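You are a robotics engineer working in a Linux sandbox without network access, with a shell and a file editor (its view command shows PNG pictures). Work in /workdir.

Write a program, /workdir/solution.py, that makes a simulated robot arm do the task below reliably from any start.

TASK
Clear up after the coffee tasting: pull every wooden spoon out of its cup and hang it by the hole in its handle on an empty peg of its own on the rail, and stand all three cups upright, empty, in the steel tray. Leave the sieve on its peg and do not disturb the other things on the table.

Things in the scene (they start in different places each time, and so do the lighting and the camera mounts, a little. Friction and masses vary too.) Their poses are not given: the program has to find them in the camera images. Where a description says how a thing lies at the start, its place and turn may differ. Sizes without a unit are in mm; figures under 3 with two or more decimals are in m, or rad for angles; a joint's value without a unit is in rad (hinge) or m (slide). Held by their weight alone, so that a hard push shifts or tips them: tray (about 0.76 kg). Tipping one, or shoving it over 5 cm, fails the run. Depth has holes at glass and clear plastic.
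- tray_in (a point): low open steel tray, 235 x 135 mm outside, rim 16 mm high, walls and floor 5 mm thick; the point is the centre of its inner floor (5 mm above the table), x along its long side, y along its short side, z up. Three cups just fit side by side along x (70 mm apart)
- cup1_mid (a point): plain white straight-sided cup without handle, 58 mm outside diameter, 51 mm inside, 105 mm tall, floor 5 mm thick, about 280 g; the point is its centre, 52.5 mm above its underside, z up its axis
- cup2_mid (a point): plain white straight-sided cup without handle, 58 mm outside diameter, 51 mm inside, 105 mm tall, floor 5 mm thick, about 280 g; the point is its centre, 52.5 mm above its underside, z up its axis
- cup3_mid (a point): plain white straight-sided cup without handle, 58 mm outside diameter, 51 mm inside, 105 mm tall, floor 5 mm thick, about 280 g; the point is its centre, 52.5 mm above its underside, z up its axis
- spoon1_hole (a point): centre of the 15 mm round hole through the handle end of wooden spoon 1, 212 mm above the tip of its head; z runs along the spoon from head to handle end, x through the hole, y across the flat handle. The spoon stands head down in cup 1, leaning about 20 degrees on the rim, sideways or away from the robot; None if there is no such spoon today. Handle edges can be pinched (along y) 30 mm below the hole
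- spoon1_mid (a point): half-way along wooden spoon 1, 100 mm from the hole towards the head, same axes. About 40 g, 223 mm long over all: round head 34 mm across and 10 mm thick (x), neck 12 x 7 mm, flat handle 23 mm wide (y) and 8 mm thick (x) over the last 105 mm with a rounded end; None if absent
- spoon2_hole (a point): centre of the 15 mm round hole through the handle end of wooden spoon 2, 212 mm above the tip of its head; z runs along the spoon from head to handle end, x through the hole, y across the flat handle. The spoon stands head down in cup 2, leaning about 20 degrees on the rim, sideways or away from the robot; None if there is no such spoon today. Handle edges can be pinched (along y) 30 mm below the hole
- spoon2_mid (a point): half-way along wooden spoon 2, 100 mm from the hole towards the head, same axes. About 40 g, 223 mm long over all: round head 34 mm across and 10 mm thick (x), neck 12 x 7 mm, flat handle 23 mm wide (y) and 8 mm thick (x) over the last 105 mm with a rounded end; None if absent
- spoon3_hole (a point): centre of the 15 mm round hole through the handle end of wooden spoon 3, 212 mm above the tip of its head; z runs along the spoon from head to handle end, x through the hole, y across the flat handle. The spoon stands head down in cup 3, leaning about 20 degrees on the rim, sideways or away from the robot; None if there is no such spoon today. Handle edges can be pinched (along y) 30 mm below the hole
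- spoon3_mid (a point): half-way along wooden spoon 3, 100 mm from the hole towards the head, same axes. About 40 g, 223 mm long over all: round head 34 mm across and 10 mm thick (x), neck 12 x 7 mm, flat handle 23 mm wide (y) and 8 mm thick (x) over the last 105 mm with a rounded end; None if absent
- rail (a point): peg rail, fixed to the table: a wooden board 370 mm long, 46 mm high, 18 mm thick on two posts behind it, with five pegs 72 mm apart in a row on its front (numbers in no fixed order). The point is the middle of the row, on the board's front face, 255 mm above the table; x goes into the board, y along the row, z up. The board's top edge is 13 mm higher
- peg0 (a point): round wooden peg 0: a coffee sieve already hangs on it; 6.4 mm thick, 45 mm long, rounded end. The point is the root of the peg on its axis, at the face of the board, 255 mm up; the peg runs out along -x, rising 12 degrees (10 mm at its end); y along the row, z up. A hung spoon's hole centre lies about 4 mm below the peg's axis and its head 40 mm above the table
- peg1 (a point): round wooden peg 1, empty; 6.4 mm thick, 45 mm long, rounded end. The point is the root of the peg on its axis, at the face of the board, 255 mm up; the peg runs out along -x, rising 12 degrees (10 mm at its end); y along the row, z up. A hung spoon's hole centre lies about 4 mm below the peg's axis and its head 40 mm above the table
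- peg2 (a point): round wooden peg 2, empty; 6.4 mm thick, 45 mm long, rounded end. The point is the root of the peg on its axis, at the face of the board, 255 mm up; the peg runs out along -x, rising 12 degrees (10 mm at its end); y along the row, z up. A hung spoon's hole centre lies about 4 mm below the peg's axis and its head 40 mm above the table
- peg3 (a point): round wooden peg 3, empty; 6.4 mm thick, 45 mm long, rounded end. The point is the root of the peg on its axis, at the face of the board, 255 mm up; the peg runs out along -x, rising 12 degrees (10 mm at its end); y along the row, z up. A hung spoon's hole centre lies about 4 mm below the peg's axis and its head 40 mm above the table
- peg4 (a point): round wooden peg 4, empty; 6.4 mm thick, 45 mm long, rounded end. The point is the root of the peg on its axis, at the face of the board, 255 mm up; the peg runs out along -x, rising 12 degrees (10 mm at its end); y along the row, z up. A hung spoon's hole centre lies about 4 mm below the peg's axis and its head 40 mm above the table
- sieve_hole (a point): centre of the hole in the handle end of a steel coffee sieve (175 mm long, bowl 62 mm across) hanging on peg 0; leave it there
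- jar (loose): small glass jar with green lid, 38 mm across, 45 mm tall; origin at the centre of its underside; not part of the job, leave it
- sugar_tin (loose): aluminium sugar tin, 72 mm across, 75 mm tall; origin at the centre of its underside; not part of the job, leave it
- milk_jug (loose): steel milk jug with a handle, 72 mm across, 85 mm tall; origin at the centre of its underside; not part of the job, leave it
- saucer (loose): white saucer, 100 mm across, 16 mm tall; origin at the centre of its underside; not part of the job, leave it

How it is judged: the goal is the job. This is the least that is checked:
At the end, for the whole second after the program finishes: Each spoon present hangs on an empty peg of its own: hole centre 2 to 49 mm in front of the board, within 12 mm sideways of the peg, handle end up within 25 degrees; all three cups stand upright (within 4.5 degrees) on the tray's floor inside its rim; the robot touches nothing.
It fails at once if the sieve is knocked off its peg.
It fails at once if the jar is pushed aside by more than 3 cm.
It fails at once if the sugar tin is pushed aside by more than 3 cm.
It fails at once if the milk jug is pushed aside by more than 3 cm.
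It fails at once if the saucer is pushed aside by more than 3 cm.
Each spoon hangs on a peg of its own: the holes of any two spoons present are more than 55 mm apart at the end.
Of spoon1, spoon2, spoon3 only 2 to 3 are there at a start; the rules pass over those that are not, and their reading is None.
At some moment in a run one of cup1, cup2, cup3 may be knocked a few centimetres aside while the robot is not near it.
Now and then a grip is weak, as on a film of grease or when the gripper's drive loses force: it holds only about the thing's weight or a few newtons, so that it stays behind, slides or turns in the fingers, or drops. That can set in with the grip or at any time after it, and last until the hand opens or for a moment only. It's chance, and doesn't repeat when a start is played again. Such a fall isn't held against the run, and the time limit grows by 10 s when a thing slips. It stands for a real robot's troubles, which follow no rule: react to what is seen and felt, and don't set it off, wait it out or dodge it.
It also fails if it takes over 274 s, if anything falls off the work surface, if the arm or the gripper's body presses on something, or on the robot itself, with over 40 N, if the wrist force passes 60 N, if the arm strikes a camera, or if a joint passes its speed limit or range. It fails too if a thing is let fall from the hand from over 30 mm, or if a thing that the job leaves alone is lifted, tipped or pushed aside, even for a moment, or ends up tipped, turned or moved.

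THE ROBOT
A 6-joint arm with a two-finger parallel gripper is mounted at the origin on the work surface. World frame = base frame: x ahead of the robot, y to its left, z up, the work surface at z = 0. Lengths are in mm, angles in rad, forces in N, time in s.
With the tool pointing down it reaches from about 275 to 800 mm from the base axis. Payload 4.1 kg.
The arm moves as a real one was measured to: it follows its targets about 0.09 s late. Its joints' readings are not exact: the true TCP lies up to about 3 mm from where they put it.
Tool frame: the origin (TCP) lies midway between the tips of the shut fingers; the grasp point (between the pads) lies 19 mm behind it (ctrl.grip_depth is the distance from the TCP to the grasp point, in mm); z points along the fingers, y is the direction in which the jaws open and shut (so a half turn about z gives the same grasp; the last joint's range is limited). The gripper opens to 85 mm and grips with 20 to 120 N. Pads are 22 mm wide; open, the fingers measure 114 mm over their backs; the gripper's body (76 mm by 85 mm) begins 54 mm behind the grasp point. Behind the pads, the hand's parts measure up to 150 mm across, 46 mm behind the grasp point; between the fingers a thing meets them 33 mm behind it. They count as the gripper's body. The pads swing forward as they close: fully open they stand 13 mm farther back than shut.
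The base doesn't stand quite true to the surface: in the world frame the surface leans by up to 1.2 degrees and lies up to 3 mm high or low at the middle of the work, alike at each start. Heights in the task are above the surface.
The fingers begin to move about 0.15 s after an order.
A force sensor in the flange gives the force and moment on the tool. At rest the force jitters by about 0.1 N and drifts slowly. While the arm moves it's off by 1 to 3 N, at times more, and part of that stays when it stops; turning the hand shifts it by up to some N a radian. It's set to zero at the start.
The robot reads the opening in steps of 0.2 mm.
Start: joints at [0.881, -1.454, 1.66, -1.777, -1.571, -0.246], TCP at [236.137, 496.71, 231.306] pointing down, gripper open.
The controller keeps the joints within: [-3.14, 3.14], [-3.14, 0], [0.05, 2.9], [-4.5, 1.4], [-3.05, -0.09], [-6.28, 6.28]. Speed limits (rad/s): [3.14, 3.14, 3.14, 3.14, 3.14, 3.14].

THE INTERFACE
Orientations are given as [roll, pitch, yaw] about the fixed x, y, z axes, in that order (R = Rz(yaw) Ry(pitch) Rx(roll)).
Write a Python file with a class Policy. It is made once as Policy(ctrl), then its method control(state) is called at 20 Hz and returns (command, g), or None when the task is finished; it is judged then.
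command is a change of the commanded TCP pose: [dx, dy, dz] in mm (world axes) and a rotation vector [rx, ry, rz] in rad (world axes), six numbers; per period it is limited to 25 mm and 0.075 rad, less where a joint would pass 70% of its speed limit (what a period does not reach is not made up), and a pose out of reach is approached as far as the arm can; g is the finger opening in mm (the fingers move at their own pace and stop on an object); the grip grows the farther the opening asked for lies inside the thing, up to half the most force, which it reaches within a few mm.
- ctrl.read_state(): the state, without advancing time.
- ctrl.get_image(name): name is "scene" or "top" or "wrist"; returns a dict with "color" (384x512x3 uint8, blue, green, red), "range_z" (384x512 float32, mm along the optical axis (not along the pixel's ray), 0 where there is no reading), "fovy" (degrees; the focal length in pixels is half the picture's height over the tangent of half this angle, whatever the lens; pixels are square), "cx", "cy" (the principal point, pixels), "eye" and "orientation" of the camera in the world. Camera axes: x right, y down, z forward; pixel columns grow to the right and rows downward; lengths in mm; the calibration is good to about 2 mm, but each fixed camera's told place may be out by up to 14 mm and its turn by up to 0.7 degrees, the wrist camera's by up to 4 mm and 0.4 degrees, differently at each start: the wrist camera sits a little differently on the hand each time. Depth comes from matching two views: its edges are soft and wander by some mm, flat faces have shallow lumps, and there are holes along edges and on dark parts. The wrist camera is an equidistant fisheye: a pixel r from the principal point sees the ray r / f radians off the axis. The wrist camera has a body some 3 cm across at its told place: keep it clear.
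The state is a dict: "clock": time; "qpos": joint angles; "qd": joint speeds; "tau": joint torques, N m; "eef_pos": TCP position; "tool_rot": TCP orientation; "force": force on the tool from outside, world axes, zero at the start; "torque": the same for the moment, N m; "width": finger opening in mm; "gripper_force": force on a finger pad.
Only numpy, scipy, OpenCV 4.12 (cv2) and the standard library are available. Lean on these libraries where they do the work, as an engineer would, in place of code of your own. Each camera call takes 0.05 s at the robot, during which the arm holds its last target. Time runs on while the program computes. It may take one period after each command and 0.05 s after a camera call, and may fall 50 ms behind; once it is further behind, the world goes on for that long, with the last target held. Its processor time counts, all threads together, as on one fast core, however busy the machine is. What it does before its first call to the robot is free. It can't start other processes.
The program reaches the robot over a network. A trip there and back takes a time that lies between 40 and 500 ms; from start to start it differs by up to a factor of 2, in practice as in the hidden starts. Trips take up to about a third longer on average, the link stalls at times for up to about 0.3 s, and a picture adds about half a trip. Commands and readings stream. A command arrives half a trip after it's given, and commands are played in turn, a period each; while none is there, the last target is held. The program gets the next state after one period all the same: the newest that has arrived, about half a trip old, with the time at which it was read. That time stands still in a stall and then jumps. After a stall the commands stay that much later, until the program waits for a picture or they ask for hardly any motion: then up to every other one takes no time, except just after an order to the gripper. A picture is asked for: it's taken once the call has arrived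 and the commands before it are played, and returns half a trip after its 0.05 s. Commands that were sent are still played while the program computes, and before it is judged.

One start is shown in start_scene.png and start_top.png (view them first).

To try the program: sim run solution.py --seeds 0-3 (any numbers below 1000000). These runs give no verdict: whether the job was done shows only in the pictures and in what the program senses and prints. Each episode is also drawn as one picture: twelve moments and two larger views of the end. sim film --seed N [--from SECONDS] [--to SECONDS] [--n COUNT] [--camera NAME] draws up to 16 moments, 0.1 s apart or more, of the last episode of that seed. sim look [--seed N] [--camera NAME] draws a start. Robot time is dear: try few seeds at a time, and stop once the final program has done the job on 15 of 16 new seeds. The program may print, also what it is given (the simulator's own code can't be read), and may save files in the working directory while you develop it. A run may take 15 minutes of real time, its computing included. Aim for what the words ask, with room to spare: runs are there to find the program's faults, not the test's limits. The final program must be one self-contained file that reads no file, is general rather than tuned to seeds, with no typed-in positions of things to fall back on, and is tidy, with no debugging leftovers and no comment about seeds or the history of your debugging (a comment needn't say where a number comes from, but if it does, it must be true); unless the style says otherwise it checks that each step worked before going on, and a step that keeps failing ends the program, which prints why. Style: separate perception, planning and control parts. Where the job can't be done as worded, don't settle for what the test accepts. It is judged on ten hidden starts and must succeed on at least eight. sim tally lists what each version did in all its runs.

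View /workdir/start_scene.png

View /workdir/start_top.png

```bash
cd /workdir; ls -la; sim --help; sim run --help; sim look --help; sim film --help; nproc; python3 -V; python3 -c "import matplotlib; print(matplotlib.__version__)"
```

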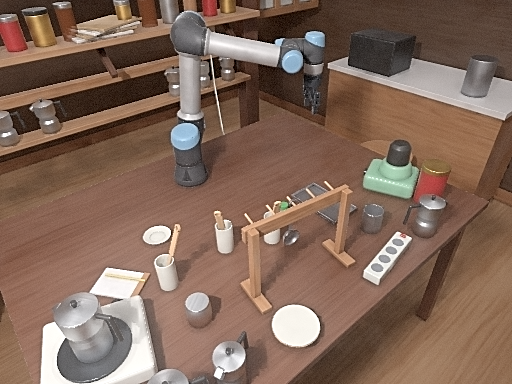

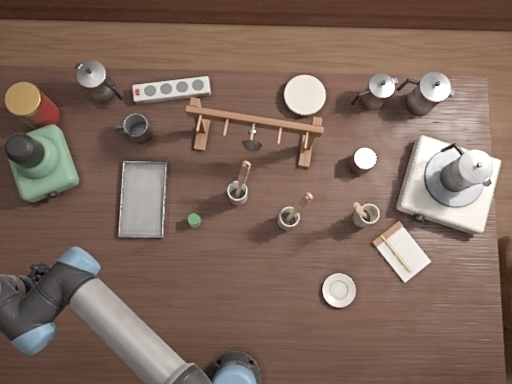

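```text
total 608
drwxr-xr-x  3 agent agent   4096 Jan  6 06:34 .
drwxr-xr-x 23 root  root    4096 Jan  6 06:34 ..
drwxr-xr-x  2 agent agent   4096 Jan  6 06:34 pics
-rw-r--r--  1 agent agent 340135 Jan  1  1970 start_scene.png
-rw-r--r--  1 agent agent 262219 Jan  1  1970 start_top.png
usage: sim [-h] {run,look,film,tally} ...

positional arguments:
  {run,look,film,tally}

options:
  -h, --help            show this help message and exit
usage: sim run [-h] [--seeds SEEDS] [--film] program

positional arguments:
  program

options:
  -h, --help     show this help message and exit
  --seeds SEEDS
  --film
usage: sim look [-h] [--seed SEED] [--camera CAMERA]

options:
  -h, --help       show this help message and exit
  --seed SEED
  --camera CAMERA
usage: sim film [-h] [--seed SEED] [--from START] [--to STOP] [--n N]
                [--camera CAMERA]

options:
  -h, --help       show this help message and exit
  --seed SEED
  --from START
  --to STOP
  --n N
  --camera CAMERA
4
Python 3.13.15
Traceback (most recent call last):
  File "<string>", line 1, in <module>
    import matplotlib; print(matplotlib.__version__)
    ^^^^^^^^^^^^^^^^^
ModuleNotFoundError: No module named 'matplotlib'
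```

```bash
cd /workdir; ls pics; for s in 1 2 3 4 5 6; do sim look --seed $s --camera top; done; sim look --seed 1 --camera wrist; ls pics; python3 -c "import cv2,scipy,numpy; print(cv2.__version__,scipy.__version__,numpy.__version__)"
```

```text
picture: /workdir/pics/look_1.png
picture: /workdir/pics/look_2.png
picture: /workdir/pics/look_3.png
picture: /workdir/pics/look_4.png
picture: /workdir/pics/look_5.png
picture: /workdir/pics/look_6.png
picture: /workdir/pics/look_7.png
look_1.png
look_2.png
look_3.png
look_4.png
look_5.png
look_6.png
look_7.png
4.12.0 1.16.1 2.3.5
```

```bash
cd /workdir; python3 -c "
import cv2,numpy as np
im=[cv2.imread(f'pics/look_{i}.png') for i in range(1,8)]
print([i.shape for i in im])
cv2.imwrite('m.png',np.vstack([np.hstack(im[0:3]),np.hstack(im[3:6])]))"
```

View /workdir/m.png

View /workdir/pics/look_7.png

```text
[(384, 512, 3), (384, 512, 3), (384, 512, 3), (384, 512, 3), (384, 512, 3), (384, 512, 3), (384, 512, 3)]
```

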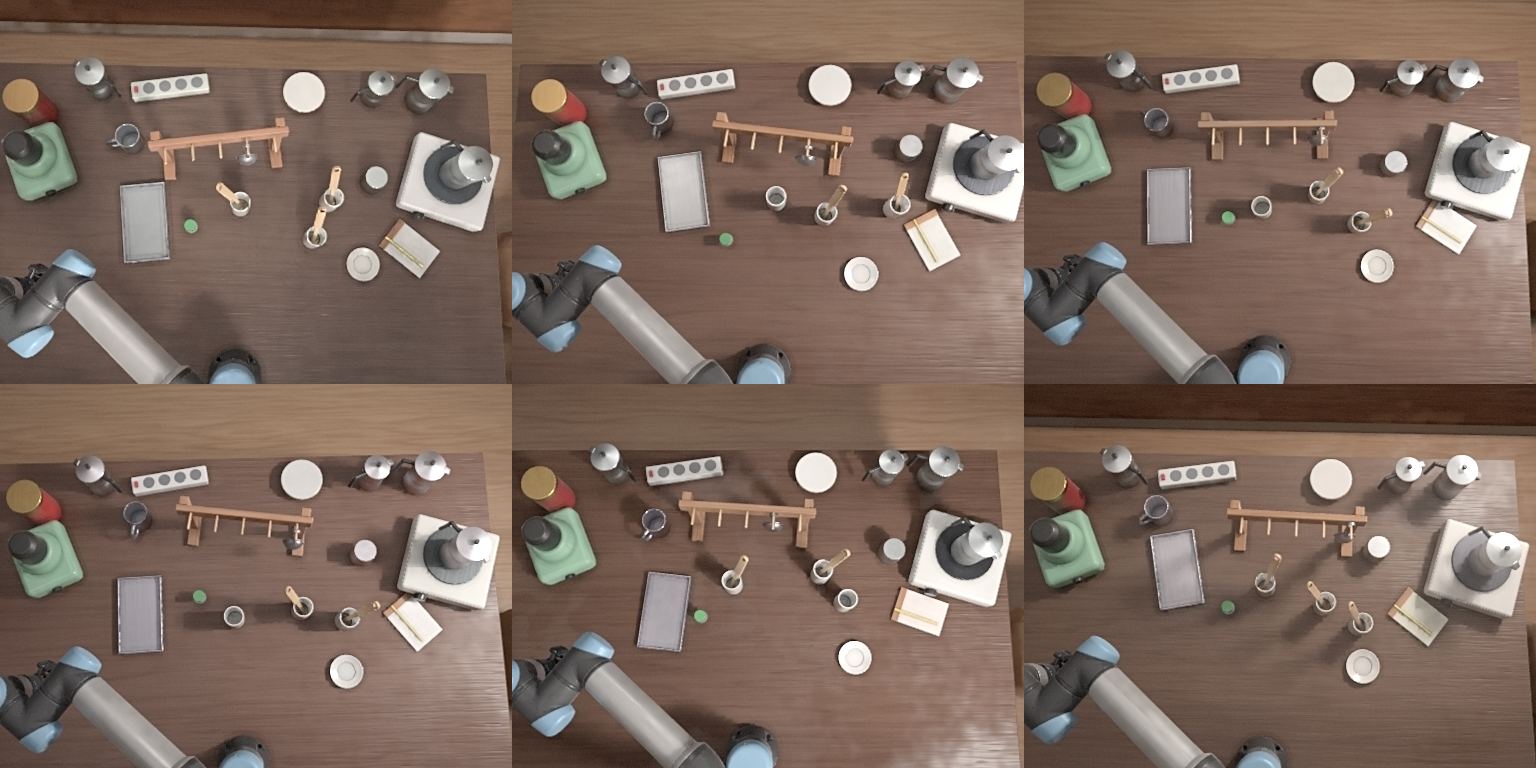

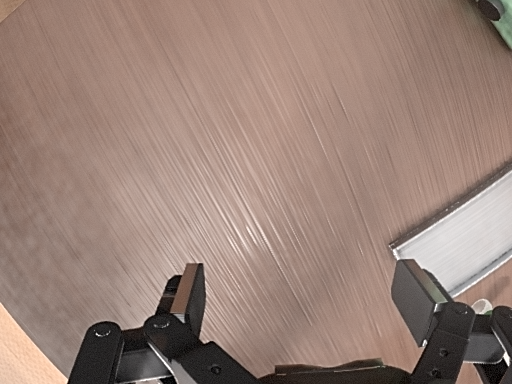

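```bash
mkdir -p /workdir/dev /workdir/data; cd /workdir; cat > dev/dump0.py <<'E'
import numpy as np, pickle, time, os
class Policy:
    def __init__(s, ctrl):
        s.c=ctrl; s.n=0
    def control(s, st):
        print(st)
        d={'st':st}
        for n in ['top','scene','wrist']:
            d[n]=s.c.get_image(n)
            print(n,{k:v for k,v in d[n].items() if k not in('color','range_z')}, s.c.read_state()['clock'])
        d['top2']=s.c.get_image('top')
        print(os.getcwd(), [a for a in dir(s.c) if not a.startswith('_')], s.c.grip_depth)
        pickle.dump(d,open('/workdir/data/d0_%d.pkl'%int(time.time()*1000),'wb'))
        return None
E
time sim run dev/dump0.py --seeds 0-1; ls data pics
```

```text
seed 0: ran (2.06 s)
  peaks (forces smoothed over 0.04 s; joint_speed as a share of its limit): {'wrist_N': 0.04, 'joint_speed': 0.0}
  printed:
    {'clock': 0.0, 'qpos': array([ 0.880884, -1.453512,  1.660032, -1.777296, -1.5708  , -0.246132]), 'qd': array([ 1.11606721e-03, -6.20033640e-04, -1.20452789e-03, -6.04119418e-04,
           -1.42374310e-03, -4.74916744e-05]), 'tau': array([-2.74592098e-01, -2.83094829e+01, -2.26011036e+01, -2.50082421e+00,
           -2.95240007e-02,  2.07604872e-03]), 'eef_pos': array([236.13681014, 496.69578217, 231.29665076]), 'tool_rot': array([-3.14159126e+00,  2.06091810e-05,  1.12701600e+00]), 'force': array([0., 0., 0.]), 'torque': array([-7.81701398e-05, -1.09987884e-03,  6.65328149e-04]), 'gripper_force': 0.0, 'width': 85.34}
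    top {'fovy': 40.39461909027277, 'cx': 255.77105147993947, 'cy': 195.80124177778313, 'eye': array([ 275.01429726,  -66.96994948, 1605.32463708]), 'orientation': array([-2.98662034,  0.01743461, -1.56558568])} 0.125
    scene {'fovy': 54.45812210444835, 'cx': 257.3764419250889, 'cy': 195.58941845125102, 'eye': array([1290.78963644, -717.27089415,  926.98973699]), 'orientation': array([-2.19760918, -0.01685682,  0.88348295])} 0.3583
    wrist {'fovy': 57.48047448390448, 'cx': 254.00281264539638, 'cy': 191.97250943194175, 'eye': array([252.11451945, 580.90894851, 374.78665427]), 'orientation': array([ 2.81519559e+00, -9.41888257e-04, -4.43305162e-01])} 0.5333
    /workdir ['MotionError', 'get_image', 'grip_depth', 'read_state'] 18.700000000000003
seed 1: ran (1.79 s)
  peaks (forces smoothed over 0.04 s; joint_speed as a share of its limit): {'wrist_N': 0.04, 'joint_speed': 0.0}
  printed:
    {'clock': 0.0, 'qpos': array([ 0.880908, -1.453488,  1.660008, -1.777308, -1.5708  , -0.246096]), 'qd': array([-3.21109970e-05,  1.89351916e-04, -9.59641275e-04,  1.78049084e-05,
            1.77127844e-03,  1.40124554e-03]), 'tau': array([-2.73461898e-01, -2.83163173e+01, -2.25985241e+01, -2.50005022e+00,
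           -2.37647512e-02,  4.84473052e-03]), 'eef_pos': array([236.13342464, 496.71179323, 231.29665703]), 'tool_rot': array([3.14159112e+00, 8.97078027e-06, 1.12700400e+00]), 'force': array([0., 0., 0.]), 'torque': array([0.01274822, 0.00849832, 0.00480367]), 'gripper_force': 0.0, 'width': 85.34}
    top {'fovy': 40.39461909027277, 'cx': 255.77105147993947, 'cy': 195.80124177778313, 'eye': array([ 264.33884584,  -42.84600084, 1581.34462024]), 'orientation': array([-2.98142126e+00,  2.49890110e-03, -1.55628500e+00])} 0.1
    scene {'fovy': 54.45812210444835, 'cx': 257.3764419250889, 'cy': 195.58941845125102, 'eye': array([1278.3608098 , -694.06263131,  920.24732029]), 'orientation': array([-2.23194139e+00,  1.89747918e-03,  8.65537528e-01])} 0.2167
    wrist {'fovy': 57.48047448390448, 'cx': 254.00281264539638, 'cy': 191.97250943194175, 'eye': array([252.11735421, 580.90653062, 374.77917102]), 'orientation': array([ 2.81519544e+00, -9.42020755e-04, -4.43305180e-01])} 0.3417
    /workdir ['MotionError', 'get_image', 'grip_depth', 'read_state'] 18.700000000000003
2 run
data:
d0_1799217327615.pkl
d0_1799217329420.pkl

pics:
look_1.png
look_2.png
look_3.png
look_4.png
look_5.png
look_6.png
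look_7.png

real	0m8.699s
user	0m0.039s
sys	0m0.011s
```

```bash
cd /workdir; cat > dev/u.py <<'E'
import numpy as np, cv2, pickle, glob
from scipy.spatial.transform import Rotation as Rot
def Rm(o): return Rot.from_euler('xyz',o).as_matrix()
def rays(im,fish):
    h,w=im['range_z'].shape; f=h/2/np.tan(np.radians(im['fovy'])/2)
    u,v=np.meshgrid(np.arange(w),np.arange(h)); x=(u-im['cx'])/f; y=(v-im['cy'])/f
    if fish:
        r=np.hypot(x,y)+1e-9; k=np.tan(r)/r; x=x*k;y=y*k
    return np.dstack([x,y,np.ones_like(x)])
def cloud(im,fish):
    P=(rays(im,fish)*im['range_z'][...,None])@Rm(im['orientation']).T+im['eye']
    P[im['range_z']<=0]=np.nan
    return P
def cmap(z,a,b):
    c=cv2.applyColorMap(np.clip(np.nan_to_num((z-a)/(b-a))*255,0,255).astype(np.uint8),cv2.COLORMAP_TURBO); c[np.isnan(z)]=0; return c
def up(i,k,nn=False): return cv2.resize(i,None,fx=k,fy=k,interpolation=cv2.INTER_NEAREST if nn else cv2.INTER_CUBIC)
E
cat > dev/v0.py <<'E'
from u import *
d=pickle.load(open(sorted(glob.glob('../data/d0*'))[0],'rb'))
P=cloud(d['top'],0)
a=up(d['top']['color'][70:320,90:420],3); b=up(cmap(P[70:320,90:420,2],-20,290),3,1)
cv2.imwrite('../m.png',np.vstack([a,b]))
S=cloud(d['scene'],0); W=cloud(d['wrist'],1)
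cv2.imwrite('../m2.png',np.vstack([np.hstack([d['scene']['color'],cmap(S[...,2],-20,290)]),np.hstack([d['wrist']['color'],cmap(W[...,2],-10,10)]),np.hstack([cmap(P[...,2],-20,20),cmap(cloud(d['top2'],0)[...,2],-20,20)])]))
st=d['st'];R=Rm(st['tool_rot']);print(R.T@(d['wrist']['eye']-st['eef_pos']),R.T@Rm(d['wrist']['orientation']))
for n,(u,v) in dict(tray=(143,200),c1=(237,192),c2=(289,218),c3=(366,214),r1=(190,110),r2=(320,129),tin=(364,158),jug=(136,126),sauc=(339,290)).items(): print(n,P[v,u])
E
cd dev; python3 v0.py
```

View /workdir/m.png

View /workdir/m2.png

```text
[  82.9004742   -21.71470041 -143.48329099] [[ 4.87138410e-04 -9.47206571e-01 -3.20623571e-01]
 [ 9.99999439e-01  1.59876892e-04  1.04702749e-03]
 [-9.40491021e-04 -3.20623902e-01  9.47206118e-01]]
tray [502.08724757 310.85856121  -1.856959  ]
c1 [522.42687693  20.6171807   49.39219985]
c2 [ 453.5561595  -137.90963286   -7.75624391]
c3 [ 470.32687546 -375.56934316  -16.1316637 ]
r1 [795.28656228 178.03505485 -13.18477768]
r2 [ 739.10687434 -235.16720036  -15.3341232 ]
tin [ 647.78323533 -373.21471292  -18.674819  ]
jug [729.37164735 338.22806016  23.33753701]
sauc [ 238.48012917 -290.54080213  -20.30243835]
```

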